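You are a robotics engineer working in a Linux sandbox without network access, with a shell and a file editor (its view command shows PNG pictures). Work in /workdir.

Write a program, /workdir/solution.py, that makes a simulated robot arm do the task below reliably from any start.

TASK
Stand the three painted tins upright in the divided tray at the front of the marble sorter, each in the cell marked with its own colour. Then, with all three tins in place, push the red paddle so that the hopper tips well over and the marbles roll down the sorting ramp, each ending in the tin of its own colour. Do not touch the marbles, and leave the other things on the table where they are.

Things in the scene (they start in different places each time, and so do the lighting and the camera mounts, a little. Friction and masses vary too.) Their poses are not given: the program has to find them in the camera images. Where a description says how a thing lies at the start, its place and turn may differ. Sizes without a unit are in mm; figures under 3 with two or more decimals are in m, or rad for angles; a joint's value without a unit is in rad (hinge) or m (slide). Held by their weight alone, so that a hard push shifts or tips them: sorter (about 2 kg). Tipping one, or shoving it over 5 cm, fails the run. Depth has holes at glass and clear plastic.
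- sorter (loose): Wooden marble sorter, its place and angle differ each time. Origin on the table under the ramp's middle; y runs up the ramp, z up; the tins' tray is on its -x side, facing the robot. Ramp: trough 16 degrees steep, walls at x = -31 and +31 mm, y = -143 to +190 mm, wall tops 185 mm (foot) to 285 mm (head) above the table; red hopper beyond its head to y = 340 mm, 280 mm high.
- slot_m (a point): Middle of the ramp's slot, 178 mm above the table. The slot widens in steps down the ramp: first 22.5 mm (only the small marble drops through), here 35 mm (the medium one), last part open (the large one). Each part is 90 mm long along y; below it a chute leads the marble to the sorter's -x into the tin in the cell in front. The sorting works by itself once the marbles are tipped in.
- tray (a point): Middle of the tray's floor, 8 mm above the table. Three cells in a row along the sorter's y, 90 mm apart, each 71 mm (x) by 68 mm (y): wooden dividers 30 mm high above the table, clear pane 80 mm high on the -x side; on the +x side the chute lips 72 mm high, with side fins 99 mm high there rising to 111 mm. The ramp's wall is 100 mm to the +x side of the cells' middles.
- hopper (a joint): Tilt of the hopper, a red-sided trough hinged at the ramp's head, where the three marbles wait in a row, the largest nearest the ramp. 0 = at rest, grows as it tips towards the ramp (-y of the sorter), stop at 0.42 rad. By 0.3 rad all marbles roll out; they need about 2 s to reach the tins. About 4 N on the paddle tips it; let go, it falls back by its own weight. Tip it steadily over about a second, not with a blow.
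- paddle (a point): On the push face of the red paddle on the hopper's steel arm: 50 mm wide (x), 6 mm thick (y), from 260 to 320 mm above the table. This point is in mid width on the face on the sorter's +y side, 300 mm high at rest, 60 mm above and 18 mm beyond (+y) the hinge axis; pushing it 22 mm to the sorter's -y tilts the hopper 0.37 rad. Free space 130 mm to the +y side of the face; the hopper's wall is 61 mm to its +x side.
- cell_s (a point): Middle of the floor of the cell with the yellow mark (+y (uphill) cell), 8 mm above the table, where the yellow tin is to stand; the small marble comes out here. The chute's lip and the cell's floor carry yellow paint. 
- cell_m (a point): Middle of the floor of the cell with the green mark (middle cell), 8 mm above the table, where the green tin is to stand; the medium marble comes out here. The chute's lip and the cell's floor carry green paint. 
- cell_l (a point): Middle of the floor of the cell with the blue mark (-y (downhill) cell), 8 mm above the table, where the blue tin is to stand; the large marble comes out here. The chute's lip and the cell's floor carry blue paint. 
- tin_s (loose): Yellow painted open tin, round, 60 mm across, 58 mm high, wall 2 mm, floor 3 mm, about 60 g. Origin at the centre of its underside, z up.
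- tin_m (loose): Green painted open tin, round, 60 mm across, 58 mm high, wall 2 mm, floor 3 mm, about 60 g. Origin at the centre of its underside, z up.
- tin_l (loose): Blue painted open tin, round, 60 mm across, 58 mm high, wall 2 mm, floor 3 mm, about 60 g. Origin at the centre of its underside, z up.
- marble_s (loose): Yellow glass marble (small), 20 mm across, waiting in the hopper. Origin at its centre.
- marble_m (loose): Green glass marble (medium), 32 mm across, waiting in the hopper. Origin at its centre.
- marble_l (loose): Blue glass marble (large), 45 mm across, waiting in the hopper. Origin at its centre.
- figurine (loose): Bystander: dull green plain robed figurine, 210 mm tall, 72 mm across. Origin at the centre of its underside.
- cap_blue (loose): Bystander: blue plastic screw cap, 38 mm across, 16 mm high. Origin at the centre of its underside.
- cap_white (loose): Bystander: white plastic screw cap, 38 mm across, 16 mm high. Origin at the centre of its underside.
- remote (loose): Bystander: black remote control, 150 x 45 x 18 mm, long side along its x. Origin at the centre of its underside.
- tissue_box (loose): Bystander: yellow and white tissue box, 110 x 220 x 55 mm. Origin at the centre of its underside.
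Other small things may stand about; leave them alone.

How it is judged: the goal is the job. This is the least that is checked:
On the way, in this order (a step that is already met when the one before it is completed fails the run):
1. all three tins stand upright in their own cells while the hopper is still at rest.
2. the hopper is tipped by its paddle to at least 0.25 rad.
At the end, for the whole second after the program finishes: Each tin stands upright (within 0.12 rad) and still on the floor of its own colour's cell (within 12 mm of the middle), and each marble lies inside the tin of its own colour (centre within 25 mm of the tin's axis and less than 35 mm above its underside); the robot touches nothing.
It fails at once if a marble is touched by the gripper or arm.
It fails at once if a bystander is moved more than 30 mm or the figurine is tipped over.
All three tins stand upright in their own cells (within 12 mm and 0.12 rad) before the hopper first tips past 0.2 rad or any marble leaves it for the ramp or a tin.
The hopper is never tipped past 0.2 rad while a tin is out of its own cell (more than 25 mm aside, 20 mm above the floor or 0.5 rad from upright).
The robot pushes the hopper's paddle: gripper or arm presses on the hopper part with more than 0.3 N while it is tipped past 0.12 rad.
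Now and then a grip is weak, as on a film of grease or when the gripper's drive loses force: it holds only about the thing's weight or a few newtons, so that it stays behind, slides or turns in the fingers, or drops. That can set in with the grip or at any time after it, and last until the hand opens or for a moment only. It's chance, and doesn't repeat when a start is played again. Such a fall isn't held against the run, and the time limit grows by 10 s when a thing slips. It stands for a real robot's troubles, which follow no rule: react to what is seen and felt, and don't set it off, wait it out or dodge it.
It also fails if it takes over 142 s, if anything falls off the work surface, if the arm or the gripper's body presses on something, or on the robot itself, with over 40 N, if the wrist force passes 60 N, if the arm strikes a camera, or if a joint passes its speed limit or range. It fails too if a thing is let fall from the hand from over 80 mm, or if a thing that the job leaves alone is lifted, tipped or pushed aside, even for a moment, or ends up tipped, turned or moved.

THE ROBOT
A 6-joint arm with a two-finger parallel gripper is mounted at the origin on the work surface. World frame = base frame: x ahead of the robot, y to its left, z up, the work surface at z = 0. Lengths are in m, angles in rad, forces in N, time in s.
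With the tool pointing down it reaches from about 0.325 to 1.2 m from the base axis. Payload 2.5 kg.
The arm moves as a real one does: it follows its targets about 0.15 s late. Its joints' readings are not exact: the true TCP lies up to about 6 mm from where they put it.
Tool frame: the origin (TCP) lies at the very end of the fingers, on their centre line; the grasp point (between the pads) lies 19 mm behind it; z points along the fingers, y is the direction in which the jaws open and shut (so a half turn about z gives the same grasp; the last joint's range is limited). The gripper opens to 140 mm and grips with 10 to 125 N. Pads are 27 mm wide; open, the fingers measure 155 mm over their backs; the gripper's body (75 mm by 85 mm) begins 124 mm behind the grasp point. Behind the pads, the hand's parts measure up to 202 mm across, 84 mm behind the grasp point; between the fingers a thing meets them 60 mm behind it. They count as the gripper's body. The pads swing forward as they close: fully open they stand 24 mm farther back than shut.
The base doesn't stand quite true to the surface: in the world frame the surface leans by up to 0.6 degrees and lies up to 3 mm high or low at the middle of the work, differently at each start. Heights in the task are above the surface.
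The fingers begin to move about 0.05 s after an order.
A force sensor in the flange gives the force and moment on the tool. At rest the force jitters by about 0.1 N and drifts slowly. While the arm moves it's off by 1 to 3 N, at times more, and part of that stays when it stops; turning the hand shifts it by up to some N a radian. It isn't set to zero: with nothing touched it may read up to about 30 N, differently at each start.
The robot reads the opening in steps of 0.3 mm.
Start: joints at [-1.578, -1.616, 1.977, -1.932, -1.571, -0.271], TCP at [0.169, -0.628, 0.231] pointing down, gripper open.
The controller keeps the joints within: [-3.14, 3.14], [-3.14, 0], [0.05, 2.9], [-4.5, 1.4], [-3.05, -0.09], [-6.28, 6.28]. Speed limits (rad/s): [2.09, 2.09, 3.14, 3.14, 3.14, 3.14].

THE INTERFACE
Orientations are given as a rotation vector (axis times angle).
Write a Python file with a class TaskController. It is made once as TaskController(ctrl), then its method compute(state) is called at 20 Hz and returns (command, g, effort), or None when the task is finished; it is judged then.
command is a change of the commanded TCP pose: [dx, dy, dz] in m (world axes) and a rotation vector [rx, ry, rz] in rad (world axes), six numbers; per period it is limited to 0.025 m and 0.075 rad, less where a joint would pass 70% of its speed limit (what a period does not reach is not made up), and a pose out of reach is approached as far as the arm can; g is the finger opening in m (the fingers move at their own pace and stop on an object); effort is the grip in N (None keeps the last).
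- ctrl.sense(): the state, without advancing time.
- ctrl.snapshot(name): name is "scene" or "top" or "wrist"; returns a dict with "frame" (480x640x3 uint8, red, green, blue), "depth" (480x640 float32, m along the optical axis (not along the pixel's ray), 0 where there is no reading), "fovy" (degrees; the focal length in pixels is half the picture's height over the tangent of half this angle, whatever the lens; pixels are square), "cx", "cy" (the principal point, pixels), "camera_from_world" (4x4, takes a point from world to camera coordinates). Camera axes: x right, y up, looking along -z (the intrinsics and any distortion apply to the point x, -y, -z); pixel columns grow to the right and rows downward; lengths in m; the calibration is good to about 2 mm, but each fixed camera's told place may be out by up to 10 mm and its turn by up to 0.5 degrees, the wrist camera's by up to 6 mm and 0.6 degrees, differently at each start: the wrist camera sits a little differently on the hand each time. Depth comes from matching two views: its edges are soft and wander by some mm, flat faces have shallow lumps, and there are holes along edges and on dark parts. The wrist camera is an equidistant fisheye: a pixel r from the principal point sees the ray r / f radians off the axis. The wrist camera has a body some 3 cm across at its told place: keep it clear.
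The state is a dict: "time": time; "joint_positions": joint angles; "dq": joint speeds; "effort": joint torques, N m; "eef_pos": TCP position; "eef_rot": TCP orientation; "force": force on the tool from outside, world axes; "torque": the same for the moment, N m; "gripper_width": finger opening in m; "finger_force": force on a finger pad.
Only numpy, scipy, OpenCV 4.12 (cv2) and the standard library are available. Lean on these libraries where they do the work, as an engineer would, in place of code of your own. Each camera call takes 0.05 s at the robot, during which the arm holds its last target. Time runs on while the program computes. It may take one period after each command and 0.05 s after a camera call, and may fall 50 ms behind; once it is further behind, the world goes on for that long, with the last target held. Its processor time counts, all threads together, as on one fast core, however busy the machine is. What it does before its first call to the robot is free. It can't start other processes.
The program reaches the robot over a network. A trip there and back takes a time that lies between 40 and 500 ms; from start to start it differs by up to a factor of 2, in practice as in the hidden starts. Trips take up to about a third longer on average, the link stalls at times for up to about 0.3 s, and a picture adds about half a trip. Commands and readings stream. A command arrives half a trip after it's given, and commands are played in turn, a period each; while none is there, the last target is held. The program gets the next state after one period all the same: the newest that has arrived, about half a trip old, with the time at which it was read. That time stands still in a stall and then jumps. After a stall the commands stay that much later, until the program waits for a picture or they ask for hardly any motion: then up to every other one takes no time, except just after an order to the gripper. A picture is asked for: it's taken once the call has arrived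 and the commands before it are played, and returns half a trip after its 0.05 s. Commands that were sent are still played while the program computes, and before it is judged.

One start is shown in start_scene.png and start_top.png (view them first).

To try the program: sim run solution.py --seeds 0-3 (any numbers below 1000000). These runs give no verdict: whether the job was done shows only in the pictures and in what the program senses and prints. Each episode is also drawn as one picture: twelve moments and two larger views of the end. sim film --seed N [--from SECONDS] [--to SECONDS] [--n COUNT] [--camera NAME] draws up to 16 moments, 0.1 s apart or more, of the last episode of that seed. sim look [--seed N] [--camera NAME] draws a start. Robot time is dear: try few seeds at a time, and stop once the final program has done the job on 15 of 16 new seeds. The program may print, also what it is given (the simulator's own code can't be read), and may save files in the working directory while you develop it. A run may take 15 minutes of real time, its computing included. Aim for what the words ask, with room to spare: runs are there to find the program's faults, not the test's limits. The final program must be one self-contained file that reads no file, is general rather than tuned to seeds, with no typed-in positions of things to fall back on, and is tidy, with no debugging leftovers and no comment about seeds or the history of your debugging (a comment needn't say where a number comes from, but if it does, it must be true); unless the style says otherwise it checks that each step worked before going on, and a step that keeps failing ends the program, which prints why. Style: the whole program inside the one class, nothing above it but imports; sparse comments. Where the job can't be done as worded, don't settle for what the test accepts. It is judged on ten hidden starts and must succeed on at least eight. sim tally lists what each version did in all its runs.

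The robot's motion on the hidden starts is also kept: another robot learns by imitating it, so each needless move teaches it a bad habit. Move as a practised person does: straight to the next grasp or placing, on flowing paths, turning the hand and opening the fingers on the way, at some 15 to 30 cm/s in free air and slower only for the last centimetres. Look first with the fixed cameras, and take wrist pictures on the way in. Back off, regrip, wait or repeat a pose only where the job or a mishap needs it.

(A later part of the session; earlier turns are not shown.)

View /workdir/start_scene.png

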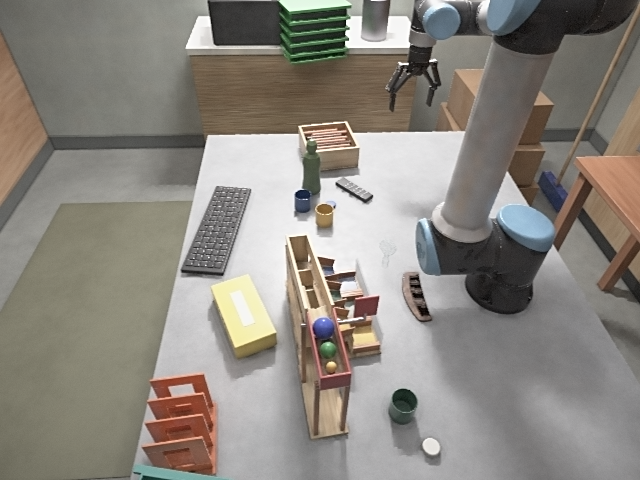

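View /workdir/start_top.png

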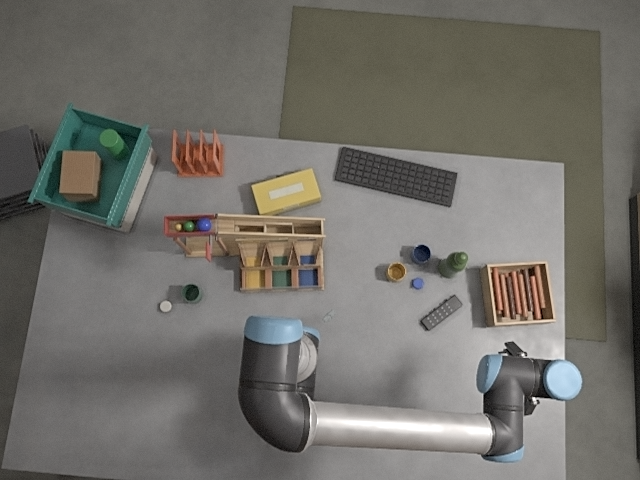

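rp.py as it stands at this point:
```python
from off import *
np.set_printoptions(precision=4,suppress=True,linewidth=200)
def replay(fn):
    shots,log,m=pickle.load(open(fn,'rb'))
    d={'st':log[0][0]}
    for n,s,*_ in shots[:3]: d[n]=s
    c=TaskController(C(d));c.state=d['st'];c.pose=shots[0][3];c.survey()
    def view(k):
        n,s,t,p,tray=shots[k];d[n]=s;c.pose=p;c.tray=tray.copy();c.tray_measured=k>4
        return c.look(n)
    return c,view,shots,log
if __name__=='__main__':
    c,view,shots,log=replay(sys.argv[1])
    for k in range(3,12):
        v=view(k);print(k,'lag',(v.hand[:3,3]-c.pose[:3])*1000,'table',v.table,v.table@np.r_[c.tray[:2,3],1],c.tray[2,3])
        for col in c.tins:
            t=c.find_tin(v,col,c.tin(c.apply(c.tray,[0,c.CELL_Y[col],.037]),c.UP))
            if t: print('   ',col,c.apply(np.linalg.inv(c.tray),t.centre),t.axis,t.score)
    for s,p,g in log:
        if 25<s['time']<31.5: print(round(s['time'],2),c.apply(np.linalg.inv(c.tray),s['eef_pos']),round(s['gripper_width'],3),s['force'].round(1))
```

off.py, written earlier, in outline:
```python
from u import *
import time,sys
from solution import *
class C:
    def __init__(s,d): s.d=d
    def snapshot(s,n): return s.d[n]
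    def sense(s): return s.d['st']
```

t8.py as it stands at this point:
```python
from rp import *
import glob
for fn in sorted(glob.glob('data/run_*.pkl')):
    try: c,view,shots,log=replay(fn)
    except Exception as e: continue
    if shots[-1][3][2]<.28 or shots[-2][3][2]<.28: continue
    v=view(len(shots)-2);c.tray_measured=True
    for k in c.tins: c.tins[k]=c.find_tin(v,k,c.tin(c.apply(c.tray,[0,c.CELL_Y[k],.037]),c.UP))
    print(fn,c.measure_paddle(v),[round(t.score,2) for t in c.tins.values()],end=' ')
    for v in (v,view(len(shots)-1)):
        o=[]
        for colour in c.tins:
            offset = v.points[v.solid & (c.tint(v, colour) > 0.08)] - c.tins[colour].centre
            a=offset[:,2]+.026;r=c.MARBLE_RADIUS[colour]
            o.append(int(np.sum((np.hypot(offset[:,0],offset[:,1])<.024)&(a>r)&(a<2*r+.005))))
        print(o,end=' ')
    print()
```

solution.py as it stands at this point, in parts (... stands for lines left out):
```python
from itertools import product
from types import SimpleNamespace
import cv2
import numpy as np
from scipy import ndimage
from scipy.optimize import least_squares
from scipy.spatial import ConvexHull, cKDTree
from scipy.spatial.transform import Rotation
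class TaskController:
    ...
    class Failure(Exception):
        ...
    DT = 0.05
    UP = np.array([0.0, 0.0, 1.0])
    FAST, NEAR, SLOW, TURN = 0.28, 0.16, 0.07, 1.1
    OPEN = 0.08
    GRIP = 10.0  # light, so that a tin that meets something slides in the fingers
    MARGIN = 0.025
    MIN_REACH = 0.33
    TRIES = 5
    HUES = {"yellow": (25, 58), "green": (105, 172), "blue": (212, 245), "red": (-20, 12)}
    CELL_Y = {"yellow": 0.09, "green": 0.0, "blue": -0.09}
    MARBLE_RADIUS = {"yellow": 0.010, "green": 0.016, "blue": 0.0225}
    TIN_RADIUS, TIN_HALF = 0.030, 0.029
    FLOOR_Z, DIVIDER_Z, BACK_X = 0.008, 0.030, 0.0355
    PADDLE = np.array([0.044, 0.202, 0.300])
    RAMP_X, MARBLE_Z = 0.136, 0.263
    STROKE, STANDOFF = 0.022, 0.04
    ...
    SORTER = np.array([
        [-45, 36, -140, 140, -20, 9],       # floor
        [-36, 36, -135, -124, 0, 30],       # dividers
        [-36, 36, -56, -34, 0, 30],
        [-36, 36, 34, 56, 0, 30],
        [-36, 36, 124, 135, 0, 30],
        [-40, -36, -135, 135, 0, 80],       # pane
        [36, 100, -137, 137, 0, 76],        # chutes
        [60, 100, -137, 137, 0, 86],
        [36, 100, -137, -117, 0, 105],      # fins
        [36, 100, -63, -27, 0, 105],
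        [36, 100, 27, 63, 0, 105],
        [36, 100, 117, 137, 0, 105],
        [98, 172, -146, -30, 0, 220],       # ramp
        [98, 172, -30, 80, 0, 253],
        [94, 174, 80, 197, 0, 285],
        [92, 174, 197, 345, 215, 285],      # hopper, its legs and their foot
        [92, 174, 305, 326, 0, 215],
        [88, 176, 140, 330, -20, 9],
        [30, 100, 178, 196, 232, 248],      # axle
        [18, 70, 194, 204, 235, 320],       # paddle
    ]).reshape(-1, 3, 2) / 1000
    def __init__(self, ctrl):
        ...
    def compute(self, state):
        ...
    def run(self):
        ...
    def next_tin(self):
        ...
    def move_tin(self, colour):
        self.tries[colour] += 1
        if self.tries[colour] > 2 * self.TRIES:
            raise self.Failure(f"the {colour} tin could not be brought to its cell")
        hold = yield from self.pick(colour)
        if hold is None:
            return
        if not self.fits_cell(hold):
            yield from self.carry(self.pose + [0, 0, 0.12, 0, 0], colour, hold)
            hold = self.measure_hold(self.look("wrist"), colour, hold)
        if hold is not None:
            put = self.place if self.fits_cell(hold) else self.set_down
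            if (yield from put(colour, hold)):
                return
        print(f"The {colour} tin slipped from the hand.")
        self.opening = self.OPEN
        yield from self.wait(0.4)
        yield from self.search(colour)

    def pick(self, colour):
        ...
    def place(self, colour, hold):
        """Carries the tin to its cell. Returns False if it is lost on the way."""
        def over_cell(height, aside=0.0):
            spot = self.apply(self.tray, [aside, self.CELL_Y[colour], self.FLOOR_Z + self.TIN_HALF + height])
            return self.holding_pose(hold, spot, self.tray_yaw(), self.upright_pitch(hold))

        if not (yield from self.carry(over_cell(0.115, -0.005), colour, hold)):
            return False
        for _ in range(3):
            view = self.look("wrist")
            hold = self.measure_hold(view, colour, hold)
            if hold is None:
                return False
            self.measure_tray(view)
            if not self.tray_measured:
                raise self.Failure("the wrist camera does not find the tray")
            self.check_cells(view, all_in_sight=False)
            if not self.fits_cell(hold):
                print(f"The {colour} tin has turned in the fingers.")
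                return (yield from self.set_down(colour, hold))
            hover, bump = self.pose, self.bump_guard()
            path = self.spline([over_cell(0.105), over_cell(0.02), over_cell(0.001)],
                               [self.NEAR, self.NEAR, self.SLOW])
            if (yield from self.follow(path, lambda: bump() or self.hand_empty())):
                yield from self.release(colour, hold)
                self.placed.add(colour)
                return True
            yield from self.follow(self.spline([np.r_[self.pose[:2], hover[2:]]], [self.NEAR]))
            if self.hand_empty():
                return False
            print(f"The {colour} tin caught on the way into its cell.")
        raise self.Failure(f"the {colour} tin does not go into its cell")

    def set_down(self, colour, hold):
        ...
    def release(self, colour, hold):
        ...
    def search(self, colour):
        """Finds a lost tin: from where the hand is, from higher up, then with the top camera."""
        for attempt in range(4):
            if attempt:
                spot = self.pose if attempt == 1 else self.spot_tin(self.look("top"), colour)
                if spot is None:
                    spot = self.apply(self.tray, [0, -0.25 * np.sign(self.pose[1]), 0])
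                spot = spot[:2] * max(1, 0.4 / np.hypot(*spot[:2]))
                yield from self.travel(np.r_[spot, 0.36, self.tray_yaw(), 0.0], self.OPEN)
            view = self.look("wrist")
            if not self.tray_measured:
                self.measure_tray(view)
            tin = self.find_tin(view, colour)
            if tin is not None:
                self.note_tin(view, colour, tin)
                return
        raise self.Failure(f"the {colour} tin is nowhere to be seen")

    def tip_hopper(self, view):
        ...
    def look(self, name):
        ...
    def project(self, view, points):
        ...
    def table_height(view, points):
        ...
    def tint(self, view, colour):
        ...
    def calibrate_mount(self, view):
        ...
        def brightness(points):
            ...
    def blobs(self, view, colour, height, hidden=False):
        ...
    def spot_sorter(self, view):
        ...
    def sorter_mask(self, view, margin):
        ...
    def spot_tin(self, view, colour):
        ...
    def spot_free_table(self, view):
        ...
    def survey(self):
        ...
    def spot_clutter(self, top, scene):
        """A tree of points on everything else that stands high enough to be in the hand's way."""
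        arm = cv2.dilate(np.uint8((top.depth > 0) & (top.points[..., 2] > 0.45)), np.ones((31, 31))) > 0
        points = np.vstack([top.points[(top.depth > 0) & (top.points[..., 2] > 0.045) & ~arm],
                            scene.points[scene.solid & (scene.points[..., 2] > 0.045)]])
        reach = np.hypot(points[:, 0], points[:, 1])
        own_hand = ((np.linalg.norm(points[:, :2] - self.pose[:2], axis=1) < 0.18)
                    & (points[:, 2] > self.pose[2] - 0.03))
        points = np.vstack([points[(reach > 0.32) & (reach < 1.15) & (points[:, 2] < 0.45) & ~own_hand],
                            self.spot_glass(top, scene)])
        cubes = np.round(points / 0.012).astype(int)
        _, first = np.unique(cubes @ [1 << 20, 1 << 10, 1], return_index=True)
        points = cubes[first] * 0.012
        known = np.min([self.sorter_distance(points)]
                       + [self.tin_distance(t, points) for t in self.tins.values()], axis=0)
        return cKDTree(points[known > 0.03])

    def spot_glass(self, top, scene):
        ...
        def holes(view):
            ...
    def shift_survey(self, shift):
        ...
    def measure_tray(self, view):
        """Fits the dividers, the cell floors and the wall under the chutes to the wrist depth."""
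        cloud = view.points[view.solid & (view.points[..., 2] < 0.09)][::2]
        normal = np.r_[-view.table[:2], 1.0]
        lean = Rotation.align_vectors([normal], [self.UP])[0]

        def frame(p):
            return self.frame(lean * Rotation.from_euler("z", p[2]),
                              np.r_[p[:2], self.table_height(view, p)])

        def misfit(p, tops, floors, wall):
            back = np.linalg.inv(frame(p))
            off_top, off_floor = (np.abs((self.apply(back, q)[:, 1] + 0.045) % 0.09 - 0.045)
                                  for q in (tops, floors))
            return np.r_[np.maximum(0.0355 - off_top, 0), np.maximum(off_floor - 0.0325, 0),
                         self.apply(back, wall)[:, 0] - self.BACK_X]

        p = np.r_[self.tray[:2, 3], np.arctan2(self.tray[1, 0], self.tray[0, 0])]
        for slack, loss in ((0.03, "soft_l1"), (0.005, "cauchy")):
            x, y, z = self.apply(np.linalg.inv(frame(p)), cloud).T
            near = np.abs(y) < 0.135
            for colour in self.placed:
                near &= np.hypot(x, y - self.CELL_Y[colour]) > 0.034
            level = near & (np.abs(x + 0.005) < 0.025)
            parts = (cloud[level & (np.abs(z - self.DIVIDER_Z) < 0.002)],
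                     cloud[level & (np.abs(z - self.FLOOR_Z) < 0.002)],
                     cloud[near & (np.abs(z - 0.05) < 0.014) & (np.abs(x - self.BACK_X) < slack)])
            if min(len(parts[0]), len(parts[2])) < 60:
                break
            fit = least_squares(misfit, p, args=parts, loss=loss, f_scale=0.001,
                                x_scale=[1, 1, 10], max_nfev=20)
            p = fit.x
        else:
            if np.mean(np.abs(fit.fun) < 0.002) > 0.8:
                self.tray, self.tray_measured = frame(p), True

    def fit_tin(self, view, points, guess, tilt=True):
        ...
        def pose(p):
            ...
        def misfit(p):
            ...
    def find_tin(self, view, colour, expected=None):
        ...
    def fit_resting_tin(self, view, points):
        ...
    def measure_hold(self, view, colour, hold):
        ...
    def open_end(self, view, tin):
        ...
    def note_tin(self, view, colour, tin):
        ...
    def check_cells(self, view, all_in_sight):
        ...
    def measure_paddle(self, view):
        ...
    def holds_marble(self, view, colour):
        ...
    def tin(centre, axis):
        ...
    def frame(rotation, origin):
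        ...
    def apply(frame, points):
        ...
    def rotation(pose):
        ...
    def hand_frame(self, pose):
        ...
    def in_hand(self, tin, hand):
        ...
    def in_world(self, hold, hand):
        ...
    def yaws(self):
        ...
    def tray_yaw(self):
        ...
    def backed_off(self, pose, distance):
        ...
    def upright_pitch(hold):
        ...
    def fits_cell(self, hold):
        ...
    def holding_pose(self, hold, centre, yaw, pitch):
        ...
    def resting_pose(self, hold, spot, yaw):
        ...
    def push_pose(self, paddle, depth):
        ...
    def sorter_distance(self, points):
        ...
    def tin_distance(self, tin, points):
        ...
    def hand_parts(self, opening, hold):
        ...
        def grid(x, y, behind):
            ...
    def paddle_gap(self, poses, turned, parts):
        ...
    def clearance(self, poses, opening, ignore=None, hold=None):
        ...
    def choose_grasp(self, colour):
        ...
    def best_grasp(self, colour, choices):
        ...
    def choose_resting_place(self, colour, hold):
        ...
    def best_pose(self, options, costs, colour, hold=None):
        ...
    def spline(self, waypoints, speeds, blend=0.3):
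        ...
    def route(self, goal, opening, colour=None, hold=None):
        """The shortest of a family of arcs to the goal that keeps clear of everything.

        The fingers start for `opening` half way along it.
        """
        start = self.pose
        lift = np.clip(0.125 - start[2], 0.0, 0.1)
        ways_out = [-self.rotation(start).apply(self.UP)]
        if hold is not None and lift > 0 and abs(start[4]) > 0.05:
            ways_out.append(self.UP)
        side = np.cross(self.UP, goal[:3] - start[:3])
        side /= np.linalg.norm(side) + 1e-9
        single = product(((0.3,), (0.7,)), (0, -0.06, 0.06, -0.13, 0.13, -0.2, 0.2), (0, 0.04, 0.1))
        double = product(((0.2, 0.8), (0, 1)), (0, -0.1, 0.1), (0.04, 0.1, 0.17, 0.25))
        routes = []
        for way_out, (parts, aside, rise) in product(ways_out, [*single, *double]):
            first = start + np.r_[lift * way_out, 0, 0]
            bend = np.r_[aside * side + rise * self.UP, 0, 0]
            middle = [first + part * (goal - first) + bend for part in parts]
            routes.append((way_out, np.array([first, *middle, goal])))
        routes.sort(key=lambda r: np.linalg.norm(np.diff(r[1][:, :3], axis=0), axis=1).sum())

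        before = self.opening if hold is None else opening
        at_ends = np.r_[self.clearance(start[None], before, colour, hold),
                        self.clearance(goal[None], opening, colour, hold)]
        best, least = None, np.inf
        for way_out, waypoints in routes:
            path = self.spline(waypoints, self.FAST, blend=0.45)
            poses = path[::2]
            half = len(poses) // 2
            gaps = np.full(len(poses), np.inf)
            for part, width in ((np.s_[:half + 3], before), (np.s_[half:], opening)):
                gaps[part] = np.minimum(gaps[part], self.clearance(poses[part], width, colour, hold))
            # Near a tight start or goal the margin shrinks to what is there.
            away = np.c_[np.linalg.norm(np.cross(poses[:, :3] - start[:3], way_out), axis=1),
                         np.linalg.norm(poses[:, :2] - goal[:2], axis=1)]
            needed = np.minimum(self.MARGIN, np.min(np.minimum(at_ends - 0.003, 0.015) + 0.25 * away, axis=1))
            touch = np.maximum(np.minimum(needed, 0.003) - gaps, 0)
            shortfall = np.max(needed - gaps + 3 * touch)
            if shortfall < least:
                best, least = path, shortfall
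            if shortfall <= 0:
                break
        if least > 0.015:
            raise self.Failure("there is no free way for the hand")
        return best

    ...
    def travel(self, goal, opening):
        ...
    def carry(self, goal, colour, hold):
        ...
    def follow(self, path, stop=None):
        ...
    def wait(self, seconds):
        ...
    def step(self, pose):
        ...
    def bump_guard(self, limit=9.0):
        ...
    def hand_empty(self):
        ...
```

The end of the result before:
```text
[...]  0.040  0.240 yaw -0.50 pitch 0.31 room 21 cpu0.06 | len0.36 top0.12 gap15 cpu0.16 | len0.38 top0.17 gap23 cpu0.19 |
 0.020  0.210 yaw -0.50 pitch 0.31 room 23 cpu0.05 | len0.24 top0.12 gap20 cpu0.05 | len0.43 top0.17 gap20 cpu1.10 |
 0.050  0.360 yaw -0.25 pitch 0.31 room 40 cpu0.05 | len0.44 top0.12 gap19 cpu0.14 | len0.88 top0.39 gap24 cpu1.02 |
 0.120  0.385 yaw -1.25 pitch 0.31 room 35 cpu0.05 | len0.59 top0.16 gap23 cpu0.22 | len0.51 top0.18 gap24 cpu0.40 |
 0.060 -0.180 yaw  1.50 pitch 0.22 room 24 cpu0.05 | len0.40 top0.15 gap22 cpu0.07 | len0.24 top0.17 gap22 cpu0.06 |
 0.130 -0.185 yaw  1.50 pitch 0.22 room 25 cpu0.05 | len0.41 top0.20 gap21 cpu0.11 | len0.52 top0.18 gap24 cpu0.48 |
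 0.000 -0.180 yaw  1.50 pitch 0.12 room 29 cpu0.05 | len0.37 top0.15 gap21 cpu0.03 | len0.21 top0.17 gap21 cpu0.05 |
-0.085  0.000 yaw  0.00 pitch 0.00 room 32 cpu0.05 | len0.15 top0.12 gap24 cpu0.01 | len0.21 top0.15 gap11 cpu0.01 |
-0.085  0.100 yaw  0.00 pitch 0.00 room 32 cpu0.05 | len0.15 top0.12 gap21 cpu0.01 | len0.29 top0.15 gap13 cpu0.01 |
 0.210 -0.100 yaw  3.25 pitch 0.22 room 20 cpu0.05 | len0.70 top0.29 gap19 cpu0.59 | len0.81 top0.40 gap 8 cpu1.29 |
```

```bash
cd /workdir && cat > ed.py <<'E'
s=open('solution.py').read()
def R(a,b):
    global s
    assert s.count(a)==1,a
    s=s.replace(a,b)
R("""        routes = []
        for way_out, (parts, aside, rise) in product(ways_out, [*single, *double]):""","""        sidestep = product(((0.03,), (0.03, 0.6)), (-0.05, 0.05, -0.1, 0.1), (0.04,))
        routes = []
        for way_out, (parts, aside, rise) in product(ways_out, [*single, *double, *sidestep]):""")
R("self.carry(self.pose + [0, 0, 0.12, 0, 0], colour, hold)","self.carry(self.backed_off(self.pose, 0.13), colour, hold)")
open('solution.py','w').write(s)
E
python3 ed.py; sed -i 's/^S=.*/S=[(x,y) for x in (.04,.02,0,-.025,-.06) for y in (.185,.2,.225,.26,.33)]+[(.06,-.19),(.13,-.2),(0,-.19),(-.095,0),(-.095,.1),(.22,-.15)]/' t15.py; python3 t15.py 0; python3 t15.py 1 | grep -E "no |cpu[1-9]|gap ?[-0-9] "; python3 t9.py 2>&1 | cut -c1-170 | head -40
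```

```bash
cd /workdir && cat > t16.py <<'E'
from rp import *
import glob
for fn in sorted(glob.glob('data/run_*.pkl')):
    try: c,view,shots,log=replay(fn)
    except Exception as e: print(fn,e);continue
    o=[]
    for k in range(3,len(shots)):
        n,s,t,p,tray=shots[k]
        if n!='wrist': continue
        q=c.apply(np.linalg.inv(tray),p[:3])
        if abs(q[0])<.03 and abs(q[1])<.11 and .13<q[2]<.17:
            v=view(k);c.placed=set()
            for col in c.CELL_Y:
                if c.find_tin(v,col,c.tin(c.apply(c.tray,[0,c.CELL_Y[col],.037]),c.UP)): c.placed.add(col)
            c.tray_measured=False;c.measure_tray(v);o.append((len(c.placed),c.tray_measured))
    print(fn,o)
E
python3 t16.py
```

```text
 0.040  0.185 yaw -0.75 pitch 0.50 room 16 cpu0.59 | len0.28 top0.16 gap21 cpu0.11 | REGRASP len0.12 top0.16 gap-10 cpu0.01 |
 0.040  0.200 yaw -0.25 pitch 0.31 room  4 cpu0.05 | len0.30 top0.12 gap 9 cpu0.05 | len0.23 top0.16 gap 7 cpu1.00 |
 0.040  0.225 yaw -0.50 pitch 0.31 room 14 cpu0.05 | len0.33 top0.12 gap22 cpu0.04 | there is no free way for the hand
 0.040  0.260 yaw -0.50 pitch 0.31 room 20 cpu0.05 | len0.44 top0.12 gap23 cpu0.16 | len0.30 top0.15 gap23 cpu0.11 |
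 0.040  0.330 yaw -0.25 pitch 0.22 room 35 cpu0.06 | len0.39 top0.16 gap21 cpu0.10 | len0.56 top0.18 gap23 cpu0.28 |
 0.020  0.185 yaw -0.75 pitch 0.31 room  9 cpu0.05 | len0.33 top0.12 gap17 cpu0.16 | len0.41 top0.17 gap13 cpu1.24 |
 0.020  0.200 yaw  0.00 pitch 0.31 room 16 cpu0.05 | len0.22 top0.12 gap20 cpu0.03 | len0.30 top0.16 gap22 cpu0.04 |
 0.020  0.225 yaw -0.75 pitch 0.31 room 35 cpu0.07 | len0.31 top0.16 gap21 cpu0.12 | len0.45 top0.17 gap23 cpu0.22 |
 0.020  0.260 yaw -0.25 pitch 0.31 room 37 cpu0.06 | len0.28 top0.12 gap19 cpu0.07 | len0.38 top0.17 gap18 cpu0.18 |
 0.020  0.330 yaw  0.00 pitch 0.12 room 52 cpu0.06 | len0.41 top0.12 gap21 cpu0.20 | len0.56 top0.18 gap23 cpu0.32 |
 0.000  0.185 yaw -1.00 pitch 0.31 room 14 cpu0.06 | len0.33 top0.12 gap21 cpu0.18 | len0.44 top0.16 gap14 cpu1.33 |
 0.000  0.200 yaw  0.00 pitch 0.22 room 17 cpu0.06 | len0.30 top0.12 gap23 cpu0.05 | len0.26 top0.17 gap24 cpu0.18 |
 0.000  0.225 yaw -0.25 pitch 0.31 room 37 cpu0.05 | len0.25 top0.12 gap21 cpu0.04 | len0.42 top0.18 gap23 cpu0.06 |
 0.000  0.260 yaw -0.25 pitch 0.22 room 38 cpu0.05 | len0.36 top0.12 gap23 cpu0.05 | len0.28 top0.15 gap23 cpu0.08 |
 0.000  0.330 yaw  0.00 pitch 0.00 room 44 cpu0.05 | len0.43 top0.16 gap20 cpu0.22 | len0.56 top0.18 gap23 cpu0.16 |
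-0.025  0.185 yaw -1.00 pitch 0.31 room 22 cpu0.05 | len0.31 top0.12 gap23 cpu0.06 | len0.25 top0.15 gap24 cpu0.16 |
-0.025  0.200 yaw -1.00 pitch 0.31 room 29 cpu0.06 | len0.25 top0.12 gap21 cpu0.04 | len0.43 top0.16 gap22 cpu0.22 |
-0.025  0.225 yaw  0.00 pitch 0.22 room 33 cpu0.06 | len0.25 top0.12 gap21 cpu0.05 | len0.33 top0.17 gap23 cpu0.06 |
-0.025  0.260 yaw -0.25 pitch 0.12 room 42 cpu0.05 | len0.36 top0.12 gap23 cpu0.04 | len0.29 top0.15 gap24 cpu0.09 |
-0.025  0.330 yaw  0.00 pitch 0.00 room 56 cpu0.05 | len0.38 top0.16 gap21 cpu0.11 | len0.43 top0.15 gap22 cpu0.05 |
-0.060  0.185 yaw -0.75 pitch 0.22 room 40 cpu0.05 | len0.28 top0.12 gap23 cpu0.01 | len0.26 top0.17 gap22 cpu0.11 |
-0.060  0.200 yaw -0.50 pitch 0.12 room 36 cpu0.06 | len0.31 top0.12 gap23 cpu0.05 | len0.24 top0.15 gap24 cpu0.07 |
-0.060  0.225 yaw -0.50 pitch 0.00 room 34 cpu0.05 | len0.25 top0.12 gap21 cpu0.03 | len0.42 top0.15 gap22 cpu0.05 |
-0.060  0.260 yaw  0.00 pitch 0.00 room 41 cpu0.05 | len0.28 top0.12 gap21 cpu0.04 | len0.37 top0.15 gap24 cpu0.05 |
-0.060  0.330 yaw  0.00 pitch 0.00 room 58 cpu0.05 | len0.34 top0.12 gap19 cpu0.04 | len0.44 top0.15 gap24 cpu0.04 |
 0.060 -0.190 yaw  1.50 pitch 0.22 room 34 cpu0.04 | len0.41 top0.15 gap22 cpu0.07 | len0.35 top0.17 gap22 cpu0.17 |
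 0.130 -0.200 yaw  1.50 pitch 0.22 room 39 cpu0.05 | len0.50 top0.15 gap22 cpu0.18 | len0.32 top0.18 gap23 cpu0.18 |
 0.000 -0.190 yaw  1.50 pitch 0.00 room 36 cpu0.06 | len0.39 top0.15 gap22 cpu0.07 | len0.22 top0.17 gap23 cpu0.03 |
-0.095  0.000 yaw  0.00 pitch 0.00 room 28 cpu0.06 | len0.20 top0.12 gap22 cpu0.01 | len0.24 top0.17 gap23 cpu0.02 |
-0.095  0.100 yaw  0.00 pitch 0.00 room 42 cpu0.06 | len0.16 top0.12 gap21 cpu0.01 | len0.25 top0.17 gap23 cpu0.02 |
 0.220 -0.150 yaw  2.75 pitch 0.22 room 42 cpu0.05 | len0.75 top0.29 gap19 cpu0.52 | len0.46 top0.18 gap23 cpu0.65 |
 0.220 -0.150 yaw -0.75 pitch 0.00 room 10 cpu0.04 | len0.88 top0.37 gap19 cpu0.35 | len0.67 top0.32 gap 0 cpu0.35 |
0 [ 3.6 -1.2  1.5] 0.37/0.23/54 0.56/0.18/28 0.28/0.12/37 0.36/0.17/23 0.53/0.15/46 0.41/0.18/26 0.64/0.39/34!0.3
1 [2.1 4.5 1.5] 0.41/0.23/54 0.57/0.18/31 0.39/0.12/30 0.49/0.15/25 0.31/0.12/40 0.51/0.18/27 0.44/0.30/34
2 [ 4.8 -0.6 -0.9] 0.43/0.23/48 0.39/0.18/28 0.33/0.15/34 0.54/0.18/40!0.2 0.22/0.12/27 0.30/0.15/24 0.57/0.30/27!0.3
3 [0.6 0.  2.1] 0.40/0.23/54 0.54/0.17/28 0.29/0.12/32 0.38/0.15/26 0.30/0.12/35 0.25/0.17/23 0.64/0.39/34!0.3
4 [-0.9  0.  -4.2] 0.39/0.23/54 0.53/0.18/27 0.33/0.12/25 0.45/0.17/24 0.31/0.15/40 0.50/0.18/33 0.44/0.30/34!0.2
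5 [-4.5 -0.6 -2.1] 0.43/0.23/54 0.34/0.17/26 0.43/0.12/48 0.65/0.23/31 0.31/0.12/37 0.40/0.15/25 0.57/0.30/27!0.3
6 [ 0.6 -1.8  3.9] 0.47/0.23/51 0.42/0.18/26 0.30/0.15/32 0.42/0.17/22 0.35/0.12/50 0.51/0.15/28 0.64/0.39/34!0.3
7 [0.6 1.5 2.1] 0.46/0.23/54 0.47/0.18/28 0.29/0.12/27 0.25/0.15/26 0.52/0.15/27 0.37/0.18/26 0.64/0.39/34!0.3
8 [1.8 2.1 1.8] 0.45/0.23/54 0.41/0.17/25 0.35/0.12/38 0.53/0.15/28 0.37/0.12/48 0.45/0.18/25 0.60/0.42/23!0.4
9 [-0.3 -2.1  1.5] 0.40/0.23/49 0.43/0.17/24 0.26/0.12/40 0.46/0.18/31 0.39/0.12/54 0.46/0.15/28 0.57/0.30/27!0.3
10 [ 3.6  4.2 -3.3] 0.36/0.23/54 0.39/0.17/26 0.41/0.15/29 0.52/0.18/25 0.42/0.15/24 0.41/0.15/28!0.4 0.43/0.30/31
11 [ 5.1 -2.1 -2.1] 0.30/0.23/54 0.52/0.18/30 0.31/0.16/26 0.44/0.22/24 0.37/0.12/54 0.52/0.15/27 0.64/0.39/34!0.4
12 [-1.8  1.2  4.2] 0.46/0.23/54 0.44/0.15/22 0.41/0.12/54 0.55/0.15/30 0.34/0.12/29 0.47/0.18/25 0.57/0.30/27!0.3
13 [ 0.  -3.   2.4] 0.46/0.23/54 0.51/0.17/23 0.26/0.12/24 0.43/0.15/22 0.42/0.12/40 0.53/0.18/30 0.57/0.30/27!0.3
14 [ 2.4 -0.6  0.6] 0.49/0.23/41 0.38/0.18/27 0.23/0.12/38 0.43/0.17/23 0.26/0.12/30 0.36/0.17/20 0.61/0.42/25!0.4
15 [-0.3  6.   3.9] 0.33/0.23/54 0.38/0.15/24 0.24/0.12/36 0.44/0.18/26 0.36/0.12/49 0.45/0.15/27 0.57/0.30/27!0.3
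16 [3.3 1.2 3.3] 0.30/0.23/54 0.35/0.15/23 0.32/0.15/34 0.54/0.18/32!0.3 0.41/0.12/54 0.49/0.15/26 0.57/0.30/27!0.3
17 [-0.9 -1.2 -1.8] 0.32/0.23/54 0.53/0.17/26 0.34/0.15/42 0.45/0.18/32 0.35/0.12/54 0.50/0.15/26 0.64/0.39/34!0.4
18 [ 3.9 -0.3  3.9] 0.39/0.23/54 0.52/0.18/25 0.38/0.12/26 0.48/0.17/26 0.37/0.15/26 0.56/0.18/27 0.44/0.30/34!0.3
19 [ 1.5  3.6 -0.3] 0.54/0.23/52 0.26/0.17/21 0.43/0.12/41 0.61/0.23/29!0.9 0.40/0.12/45 0.36/0.15/20 0.44/0.30/34!0.2
20 [0.6 0.  1.5] 0.32/0.23/49 0.47/0.18/29 0.31/0.12/40 0.51/0.18/28 0.46/0.12/54 0.55/0.15/31 0.57/0.33/38!0.3
21 [-1.8 -0.3  1.2] 0.44/0.23/54 0.44/0.17/23 0.31/0.12/25 0.44/0.18/29 0.37/0.12/54 0.52/0.15/23 0.64/0.39/34!0.4
22 [ 1.2 -0.6 -1.2] 0.37/0.23/54 0.34/0.15/23 0.27/0.15/41 0.39/0.18/31 0.45/0.12/54 0.40/0.18/21 0.44/0.30/34!0.2
23 [ 2.7 -1.2  3.9] 0.31/0.23/54 0.49/0.18/30 0.34/0.12/28 0.28/0.15/17 0.54/0.21/38 0.35/0.18/26 0.64/0.39/34!0.4
24 [-4.8  5.1 -2.1] 0.41/0.23/54 0.34/0.17/24 0.27/0.15/30 0.47/0.18/28!0.3 0.33/0.12/41 0.43/0.15/28 0.57/0.30/27!0.3
25 [1.8 4.8 1.2] 0.34/0.23/54 0.31/0.15/22 0.24/0.15/41 0.36/0.18/28 0.55/0.12/51 0.49/0.18/18 0.44/0.30/34!0.2
26 [5.4 2.1 0.9] 0.45/0.23/54 0.30/0.15/26 0.34/0.15/27 0.48/0.18/26 0.41/0.12/54 0.57/0.15/28 0.64/0.39/34!0.4
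27 [-0.3 -3.9 -2.1] 0.36/0.23/54 0.50/0.17/26 0.37/0.12/45 0.55/0.15/27 0.42/0.12/49 0.52/0.18/26 0.61/0.42/23!0.4
28 [-2.7  2.4 -2.7] 0.47/0.23/54 0.40/0.18/27 0.38/0.12/38 0.32/0.17/26 0.62/0.21/31!0.3 0.76/0.23/32!0.5 0.44/0.30/34!0.2
29 [2.7 0.  2.7] 0.36/0.23/54 0.44/0.17/23 0.39/0.12/28 0.32/0.15/26 0.52/0.15/30!0.2 0.62/0.18/28!0.3 0.44/0.30/34!0.3
30 [ 2.4  1.2 -2.1] 0.53/0.23/31 0.37/0.18/26 0.20/0.12/36 0.31/0.17/22 0.28/0.12/39 0.24/0.17/20 0.44/0.30/34!0.2
31 [-2.4 -4.2  0.9] 0.40/0.23/54 0.49/0.15/23 0.33/0.12/44 0.43/0.15/25 0.44/0.12/32 0.32/0.17/21 0.64/0.39/34!0.4
32 [0.  1.8 2.1] 0.41/0.23/54 0.39/0.17/23 0.43/0.15/24 0.37/0.18/26 0.55/0.12/28 0.41/0.15/27 0.44/0.30/34!0.3
33 [-5.4  0.6 -0.6] 0.33/0.23/54 0.50/0.18/29 0.41/0.12/32 0.26/0.15/26 0.63/0.16/24 0.54/0.18/30 0.57/0.30/27!0.3
34 [3.6 2.1 1.2] 0.37/0.23/54 0.41/0.15/24 0.42/0.12/43 0.52/0.15/23 0.37/0.12/38 0.55/0.18/31 0.43/0.30/31!0.2
35 [ 3.9 -0.9 -4.2] 0.41/0.23/54 0.52/0.18/27 0.33/0.12/45 0.50/0.15/26 0.39/0.20/37 0.45/0.18/26 0.57/0.30/27!0.3
36 [-0.6 -2.1 -3. ] 0.39/0.23/45 0.47/0.18/29 0.31/0.15/40 0.50/0.18/27 0.29/0.12/25 0.39/0.17/25 0.57/0.30/27!0.3
37 [ 1.2  1.5 -3.6] 0.33/0.23/54 0.55/0.15/27 0.25/0.12/35 0.34/0.15/24 0.42/0.15/38 0.35/0.18/27 0.64/0.39/34!0.3
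38 [3.  0.  3.6] 0.31/0.23/54 0.52/0.15/27 0.30/0.12/38 0.19/0.15/20 0.62/0.12/47 0.54/0.15/29 0.57/0.30/27!0.3
39 [-2.4 -1.8  0.3] 0.39/0.23/54 0.28/0.15/23 0.34/0.15/42 0.44/0.18/25 0.50/0.12/54 0.45/0.15/27 0.44/0.30/34!0.2
```

```text
data/run_0.0097.pkl [(0, True), (1, True), (2, True)]
data/run_0.0124.pkl [(0, True), (0, True), (1, True), (2, True), (1, True), (2, True)]
data/run_0.0189.pkl [(0, True), (1, True), (2, True)]
data/run_0.0234.pkl [(0, True), (1, True), (2, True)]
data/run_0.0235.pkl [(0, True), (1, True), (1, True), (2, True)]
data/run_0.0367.pkl [(0, True), (0, True), (1, True), (1, True), (3, True), (3, True)]
data/run_0.0376.pkl [(0, True), (2, True), (2, True)]
data/run_0.0392.pkl [(0, True), (1, True), (2, True)]
data/run_0.0424.pkl [(0, True), (1, True), (2, True)]
data/run_0.0483.pkl [(0, True), (1, True), (2, True)]
data/run_0.0653.pkl pickle data was truncated
data/run_0.0655.pkl [(0, True), (1, True), (1, True), (3, True), (3, True), (2, True)]
data/run_0.0699.pkl [(0, True), (0, True), (1, True), (1, True), (2, True)]
data/run_0.0733.pkl [(0, True), (0, True), (1, True), (1, True), (2, True)]
data/run_0.0736.pkl [(0, True), (0, True), (1, True), (1, True), (2, True), (2, True), (2, True)]
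```

```bash
cd /workdir && cat > t17.py <<'E'
from off import *
np.set_printoptions(precision=3,suppress=True,linewidth=200)
rows=[]
for i in [*range(40),101]:
    c,d=make(i);r=[];tins=dict(c.tins);c.tins={}
    for y in(.09,0,-.09):
        g=np.r_[c.apply(c.tray,[-.005,y,.152]),c.tray_yaw(),.31];w=c.backed_off(g,.36);r+=[np.hypot(*w[:2]),c.clearance(g[None],.06)[0]]
    o=[]
    for x,y in((.035,.2),(.04,.225),(.02,.195),(.04,.27)):
      s=''
      for k in c.CELL_Y:
        c.tins={q:c.tin(c.apply(c.tray,[0,c.CELL_Y[q],.037]),c.UP) for q in c.CELL_Y};c.tins[k]=c.tin(c.apply(c.tray,[x,y,.029]),c.UP)
        c.pose=np.r_[c.tray[:3,3],c.tray_yaw(),0]
        try:
            g=c.choose_grasp(k);c.pose=g;h=c.in_hand(c.tins[k],c.hand_frame(g))
            if not c.fits_cell(h): s+=' R ';continue
            p=c.route(c.holding_pose(h,c.apply(c.tray,[0,c.CELL_Y[k],.152]),c.tray_yaw(),c.upright_pitch(h)),.06,k,h)
            s+='%2.0f '%(1000*c.clearance(p,.06,k,h).min())
        except c.Failure: s+='XX '
      o.append(s)
    print('%3d'%i,c.tray[:2,3],'%5.2f'%(c.tray_yaw()+np.pi),np.array(r),'|'.join(o),flush=True)
E
python3 t17.py
```

```text
  0 [0.442 0.008] -0.15 [0.361 0.037 0.33  0.025 0.321 0.016]  4  4  4 |-3 -3 -3 |20 20 20 | 8  8  8 
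  1 [0.451 0.099]  0.13 [0.369 0.037 0.348 0.043 0.349 0.044]  8  8  8 |12 12 12 |18 18 18 |14 14 14 
  2 [0.503 0.005] -0.11 [0.413 0.037 0.389 0.061 0.385 0.061]  8  8  8 | 5  5  5 |18 18 18 |-0 -0 -0 
  3 [0.513 0.007]  0.04 [0.405 0.037 0.398 0.061 0.412 0.061]  7  7  7 | 2  2  2 |20 20 20 |19 19 19 
  4 [0.42  0.116]  0.01 [0.366 0.037 0.325 0.02  0.307 0.002]  8  8  6 | 4  4  4 |20 20  7 |-1  1  1 
  5 [0.451 0.045] -0.06 [0.37  0.037 0.34  0.035 0.333 0.028]  8  8  8 |17 17 16 |20 20 20 |11 11  9 
  6 [0.471 0.019] -0.05 [0.379 0.037 0.357 0.052 0.358 0.053] -2 -2 -2 | 1  1  1 | 8  8  8 | 0  0  0 
  7 [0.507 0.042] -0.07 [0.422 0.037 0.396 0.061 0.388 0.061]  8  8  8 |-0 -0 -0 |20 20 20 |-3 -3 -3 
  8 [ 0.467 -0.041]  0.08 [0.347 0.037 0.356 0.051 0.386 0.061]  2  2  2 | 1  1  1 | 9  9  9 |12 12  8 
  9 [0.522 0.03 ]  0.08 [0.415 0.037 0.408 0.061 0.421 0.061] 13 13 13 |19 19 19 |18 18 18 |19 19 19 
 10 [0.465 0.027] -0.13 [0.386 0.037 0.354 0.049 0.343 0.038]  0  0  0 | 3  2  2 |10 10 10 |-2 -2 -2 
 11 [ 0.441 -0.002] -0.13 [0.353 0.037 0.327 0.022 0.325 0.02 ] 13 13 12 |19 19  7 |18 18 16 |19 19 19 
 12 [ 0.513 -0.006] -0.08 [0.416 0.037 0.399 0.061 0.401 0.061]  8  8  8 |XX XX XX |20 20 20 |16 16 16 
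 13 [0.494 0.06 ] -0.07 [0.417 0.037 0.386 0.061 0.374 0.061]  5  5  5 | 0  0  0 |20 20 20 | 1  1  1 
 14 [0.511 0.   ]  0.13 [0.392 0.037 0.397 0.061 0.422 0.061]  8  8  8 |16 16 16 |18 18 18 |19 19 19 
 15 [ 0.471 -0.015]  0.02 [0.362 0.037 0.357 0.052 0.374 0.061]  4  4  4 |-0 -0 -0 |20 20 20 |14 14 14 
 16 [ 0.46  -0.075] -0.04 [0.349 0.037 0.352 0.047 0.377 0.061]  2  2  2 |XX XX XX |14 14 14 | 9  9  5 
 17 [0.455 0.035] -0.03 [0.366 0.037 0.343 0.038 0.342 0.037] 13 13 13 |17 17 16 |18 18 18 |18 18 18 
 18 [0.476 0.037] -0.11 [0.398 0.037 0.366 0.061 0.355 0.05 ]  8  8  8 | 4  4  4 |20 20 20 |19 19 19 
 19 [ 0.478 -0.013] -0.12 [0.385 0.037 0.363 0.058 0.364 0.059] 13 13 13 |19 19 19 |18 18 18 |19 19 19 
 20 [ 0.452 -0.066]  0.01 [0.336 0.031 0.344 0.039 0.373 0.061] -1 -1 -1 | 1  1  1 |12 12 12 |18 18 18 
 21 [0.508 0.015]  0.05 [0.401 0.037 0.394 0.061 0.406 0.061] -1 -1 -1 | 2  2  2 |13 13 13 |18 18 18 
 22 [ 0.472 -0.021]  0.04 [0.36  0.037 0.358 0.053 0.378 0.061] 13 13 13 |19 19 19 |18 18 18 |19 19 19 
 23 [ 0.478 -0.065] -0.12 [0.377 0.037 0.367 0.061 0.379 0.061]  3  3  3 |-2 -2 -2 |13 13 13 | 9  9  9 
 24 [ 0.49 -0.  ]  0.01 [0.385 0.037 0.375 0.061 0.387 0.061] -3 -3 -3 |-0 -0 -1 |13 13 13 |11 11 11 
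 25 [ 0.472 -0.086] -0.03 [0.36  0.037 0.367 0.061 0.395 0.061] 13 13 13 |19 19 19 |18 18 18 |19 19 19 
 26 [ 0.51  -0.069]  0.07 [0.39  0.037 0.403 0.061 0.435 0.061]  6  6  6 |-2 -1 -1 |19 19 19 |14 14 14 
 27 [ 0.451 -0.034]  0.00 [0.34  0.035 0.338 0.033 0.358 0.053]  8  8  8 | 1  1  1 |20 20 20 | 9  9  9 
 28 [0.428 0.164] -0.13 [0.422 0.037 0.361 0.056 0.315 0.01 ]  5  5  5 |-3 -4 -3 |20 20 15 | 2  2  2 
 29 [0.442 0.082] -0.06 [0.378 0.037 0.339 0.034 0.322 0.017] 13 13 13 |19 19 19 |18 18 18 |19 19 19 
 30 [0.51  0.001]  0.05 [0.399 0.037 0.395 0.061 0.411 0.061] 13 13 13 |19 19 19 |18 18 18 |19 19 19 
 31 [ 0.549 -0.032]  0.01 [0.437 0.037 0.435 0.061 0.452 0.061]  8  8  8 |-1 -1 -1 |20 20 20 |15 15 15 
 32 [ 0.471 -0.039] -0.05 [0.365 0.037 0.358 0.053 0.373 0.061]  5  5  5 | 1  1  1 |20 20 20 | 4  5  5 
 33 [0.439 0.066] -0.09 [0.373 0.037 0.334 0.029 0.317 0.012] -4 -4 -4 | 7  7 -1 | 5  5  5 |-0 -0 -0 
 34 [ 0.478 -0.032]  0.02 [0.366 0.037 0.365 0.06  0.386 0.061]  8  8  8 |10 10 10 |18 18 18 |15 15 15 
 35 [ 0.483 -0.009] -0.11 [0.39  0.037 0.369 0.061 0.369 0.061]  0  0  0 | 0  0  0 |12 12 12 | 6  6  6 
 36 [0.444 0.058] -0.04 [0.366 0.037 0.335 0.03  0.327 0.022]  2  2  2 | 0  0  0 |16 16 16 | 9  9  7 
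 37 [ 0.48  -0.011]  0.06 [0.367 0.037 0.366 0.061 0.387 0.061] -4 -4 -4 |-4 -4 -4 | 9  9  9 | 5  5  5 
 38 [ 0.548 -0.111]  0.05 [0.43  0.037 0.449 0.061 0.484 0.061] 13 13 13 |19 19 19 |18 18 18 |19 19 19 
 39 [ 0.499 -0.073] -0.05 [0.389 0.037 0.39  0.061 0.411 0.061]  5  5  5 |XX XX XX |19 19 19 | 3  3  3 
101 [0.456 0.016]  0.04 [0.352 0.037 0.341 0.036 0.354 0.049]  8  8  8 |19 19 19 |18 18 18 |19 19 19
```

```bash
cd /workdir && cat > t18.py <<'E'
from off import *
np.set_printoptions(precision=0,suppress=True,linewidth=200)
for i in (12,16,39,37,24,33,101):
    c,d=make(i);P=c.clutter.data;D=c.sorter_distance(P);L=c.apply(np.linalg.inv(c.tray),P)
    m=(D<.1)&(L[:,1]>.1)&(L[:,0]<.1);print(i,m.sum(),' '.join(str(x) for x in np.c_[L[m],D[m]][:25]*1000))
    for n in('top','scene'):
        v=c.look(n);Q=v.points[(v.depth>0)&(v.points[...,2]>.045)&(v.solid if n=='scene' else True)];L=c.apply(np.linalg.inv(c.tray),Q);D=c.sorter_distance(Q)
        m=(D>.028)&(D<.1)&(L[:,1]>.1)&(L[:,0]<.1)&(L[:,2]>.08);print('    ',n,m.sum(),(m&v.solid[(v.depth>0)&(v.points[...,2]>.045)&(v.solid if n=='scene' else True)]).sum())
E
python3 t18.py
```

```text
12 2 [ 68. 229.  48.  41.] [ 79. 242.  48.  40.]
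     top 0 0
     scene 0 0
16 4 [ 60. 209. 204.  31.] [ 59. 221.  48.  43.] [ 59. 233.  48.  49.] [ 82. 258.  48.  40.]
     top 1 0
     scene 0 0
39 18 [ 66. 221.  48.  37.] [ 66. 221. 192.  34.] [ 66. 233.  48.  45.] [ 66. 233. 168.  46.] [ 66. 233. 180.  44.] [ 65. 245.  48.  45.] [ 78. 234. 156.  40.] [ 78. 234. 168.  40.] [ 77. 246. 120.  51.] [ 77. 246. 132.  51.] [ 90. 234. 144.  37.] [ 89. 246.  72.  49.] [ 89. 246.  96.  49.] [ 89. 246. 108.  49.] [ 89. 246. 120.  49.] [ 89. 258.  48.  39.] [ 89. 258.  60.  47.] [ 89. 258.  72.  47.]
     top 17 0
     scene 0 0
37 20 [ 47. 176. 192.  40.] [ 50. 224.  60.  52.] [ 50. 224.  84.  52.] [ 50. 224. 108.  52.] [ 50. 224. 120.  52.] [ 50. 224. 132.  52.] [ 50. 224. 144.  52.] [ 51. 236.  72.  58.] [ 62. 223.  48.  41.] [ 62. 223.  60.  41.] [ 62. 223.  72.  41.] [ 62. 223.  84.  41.] [ 62. 223.  96.  41.] [ 62. 223. 120.  41.] [ 63. 235.  48.  46.] [ 63. 235.  60.  49.] [ 74. 222.  60.  32.] [ 76. 258.  48.  41.] [ 88. 258.  48.  39.] [ 88. 258.  60.  48.]
     top 10 0
     scene 1 1
24 7 [ 52. 228.  60.  52.] [ 64. 216.  48.  36.] [ 64. 216.  60.  36.] [ 64. 216.  96.  36.] [ 64. 228.  48.  43.] [ 76. 240.  48.  41.] [ 88. 240.  48.  39.]
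     top 1 0
     scene 0 0
33 4 [ 33. 214. 204.  33.] [ 43. 227.  60.  59.] [ 42. 239.  48.  60.] [ 55. 229.  48.  50.]
     top 0 0
     scene 0 0
101 3 [ 95. 232. 156.  35.] [ 95. 232. 168.  35.] [ 95. 244. 144.  47.]
     top 7 0
     scene 0 0
```

```bash
cd /workdir && cat > ed.py <<'E'
s=open('solution.py').read()
def R(a,b):
    global s
    assert s.count(a)==1,a
    s=s.replace(a,b)
R("""        points = np.vstack([top.points[(top.depth > 0) & (top.points[..., 2] > 0.045) & ~arm],
""","""        others = (top.depth > 0) & ~arm & ~self.sorter_mask(top, 0.02)
        points = np.vstack([top.points[others & (top.points[..., 2] > 0.045)],
""")
R("""            self.measure_tray(view)
            if not self.tray_measured:
                raise self.Failure("the wrist camera does not find the tray")
""","""            if not self.measure_tray(view):
                print("The tray is not seen where it should be.")
                continue
""")
R("""            if min(len(parts[0]), len(parts[2])) < 60:
                break
""","""            if min(len(parts[0]), len(parts[2])) < 60:
                return False
""")
R("""        else:
            if np.mean(np.abs(fit.fun) < 0.002) > 0.8:
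                self.tray, self.tray_measured = frame(p), True
""","""        if np.mean(np.abs(fit.fun) < 0.002) < 0.8:
            return False
        self.tray, self.tray_measured = frame(p), True
        return True
""")
R("""the {colour} tin does not go into its cell""","""the {colour} tin could not be lowered into its cell""")
open('solution.py','w').write(s)
E
python3 ed.py; sed -i 's/a=s.tray.copy(); super().measure_tray(v); \(.*\)$/a=s.tray.copy(); r=super().measure_tray(v); \1; return r/' dbg_tail.py; python3 t17.py | cut -c1-4,58-
```

```text
  0 016] 13 13 13 |19 19  7 |18 18 17 |19 19 19 
  1 044] 13 13 13 |19 19 19 |18 18 18 |19 19 19 
  2 061] 13 13 13 |19 19 19 |18 18 18 |19 19 19 
  3 061] 13 13 13 |19 19 19 |18 18 18 |19 19 19 
  4 002] 13 13  5 |19 19  6 |18 18  6 |19 19  7 
  5 028] 13 13 13 |19 19 19 |18 18 18 |19 19 18 
  6 053] 13 13 13 |19 19 19 |18 18 18 |19 19 19 
  7 061] 13 13 13 |19 19 19 |18 18 18 |19 19 19 
  8 0.061] 13 13 13 |19 19 19 |18 18 18 |19 18 19 
  9 061] 13 13 13 |19 19 19 |18 18 18 |19 19 19 
 10 038] 13 13 13 |19 19 19 |18 18 18 |19 19 19 
 11 0.02 ] 13 13 12 |19 19  7 |18 18 16 |19 19 19 
 12 0.061] 13 13 13 |19 19 19 |18 18 18 |19 19 19 
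 13 061] 13 13 13 |19 19 19 |18 18 18 |19 19 19 
 14 061] 13 13 13 |19 19 19 |18 18 18 |19 19 19 
 15 0.061] 13 13 13 |19 19 19 |18 18 18 |19 19 19 
 16 0.061] 13 13 13 |19 19 19 |18 18 18 |19 19 19 
 17 037] 13 13 13 |19 19 19 |18 18 18 |19 19 19 
 18 05 ] 13 13 13 |19 19 19 |18 18 18 |19 19 19 
 19 0.059] 13 13 13 |19 19 19 |18 18 18 |19 19 19 
 20 0.061] 13 13 11 |19 19  7 |18 18 18 |19 19 19 
 21 061] 13 13 13 |19 19 19 |18 18 18 |19 19 19 
 22 0.061] 13 13 13 |19 19 19 |18 18 18 |19 19 19 
 23 0.061] 13 13 13 |19 19 19 |18 18 18 |19 19 19 
 24 061] 13 13 13 |19 19 19 |18 18 18 |19 19 19 
 25 0.061] 13 13 13 |19 19 19 |18 18 18 |19 19 19 
 26 0.061] 13 13 13 |19 19 19 |18 18 18 |19 19 19 
 27 0.053] 13 13 13 |19 19  7 |18 18 18 |19 19 19 
 28 01 ] 13 13 13 |19 19 15 |18 18 15 |19 19 15 
 29 017] 13 13 13 |19 19 19 |18 18 18 |19 19 19 
 30 061] 13 13 13 |19 19 19 |18 18 18 |19 19 19 
 31 0.061] 13 13 13 |19 19 19 |18 18 18 |19 19 19 
 32 0.061] 13 13 13 |19 19 19 |18 18 18 |19 19 19 
 33 012] 13 13 13 |19 19 15 |18 18 16 |19 19 17 
 34 0.061] 13 13 13 |19 19 19 |18 18 18 |19 19 19 
 35 0.061] 13 13 13 |19 19 19 |18 18 18 |19 19 19 
 36 022] 13 13 13 |19 19 19 |18 18 18 |19 19 19 
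 37 0.061] 13 13 13 |19 19 19 |18 18 18 |19 19 19 
 38 0.061] 13 13 13 |19 19 19 |18 18 18 |19 19 19 
 39 0.061] 13 13 13 |19 19 19 |18 18 18 |19 19 19 
101 049] 13 13 13 |19 19 19 |18 18 18 |19 19 19
```

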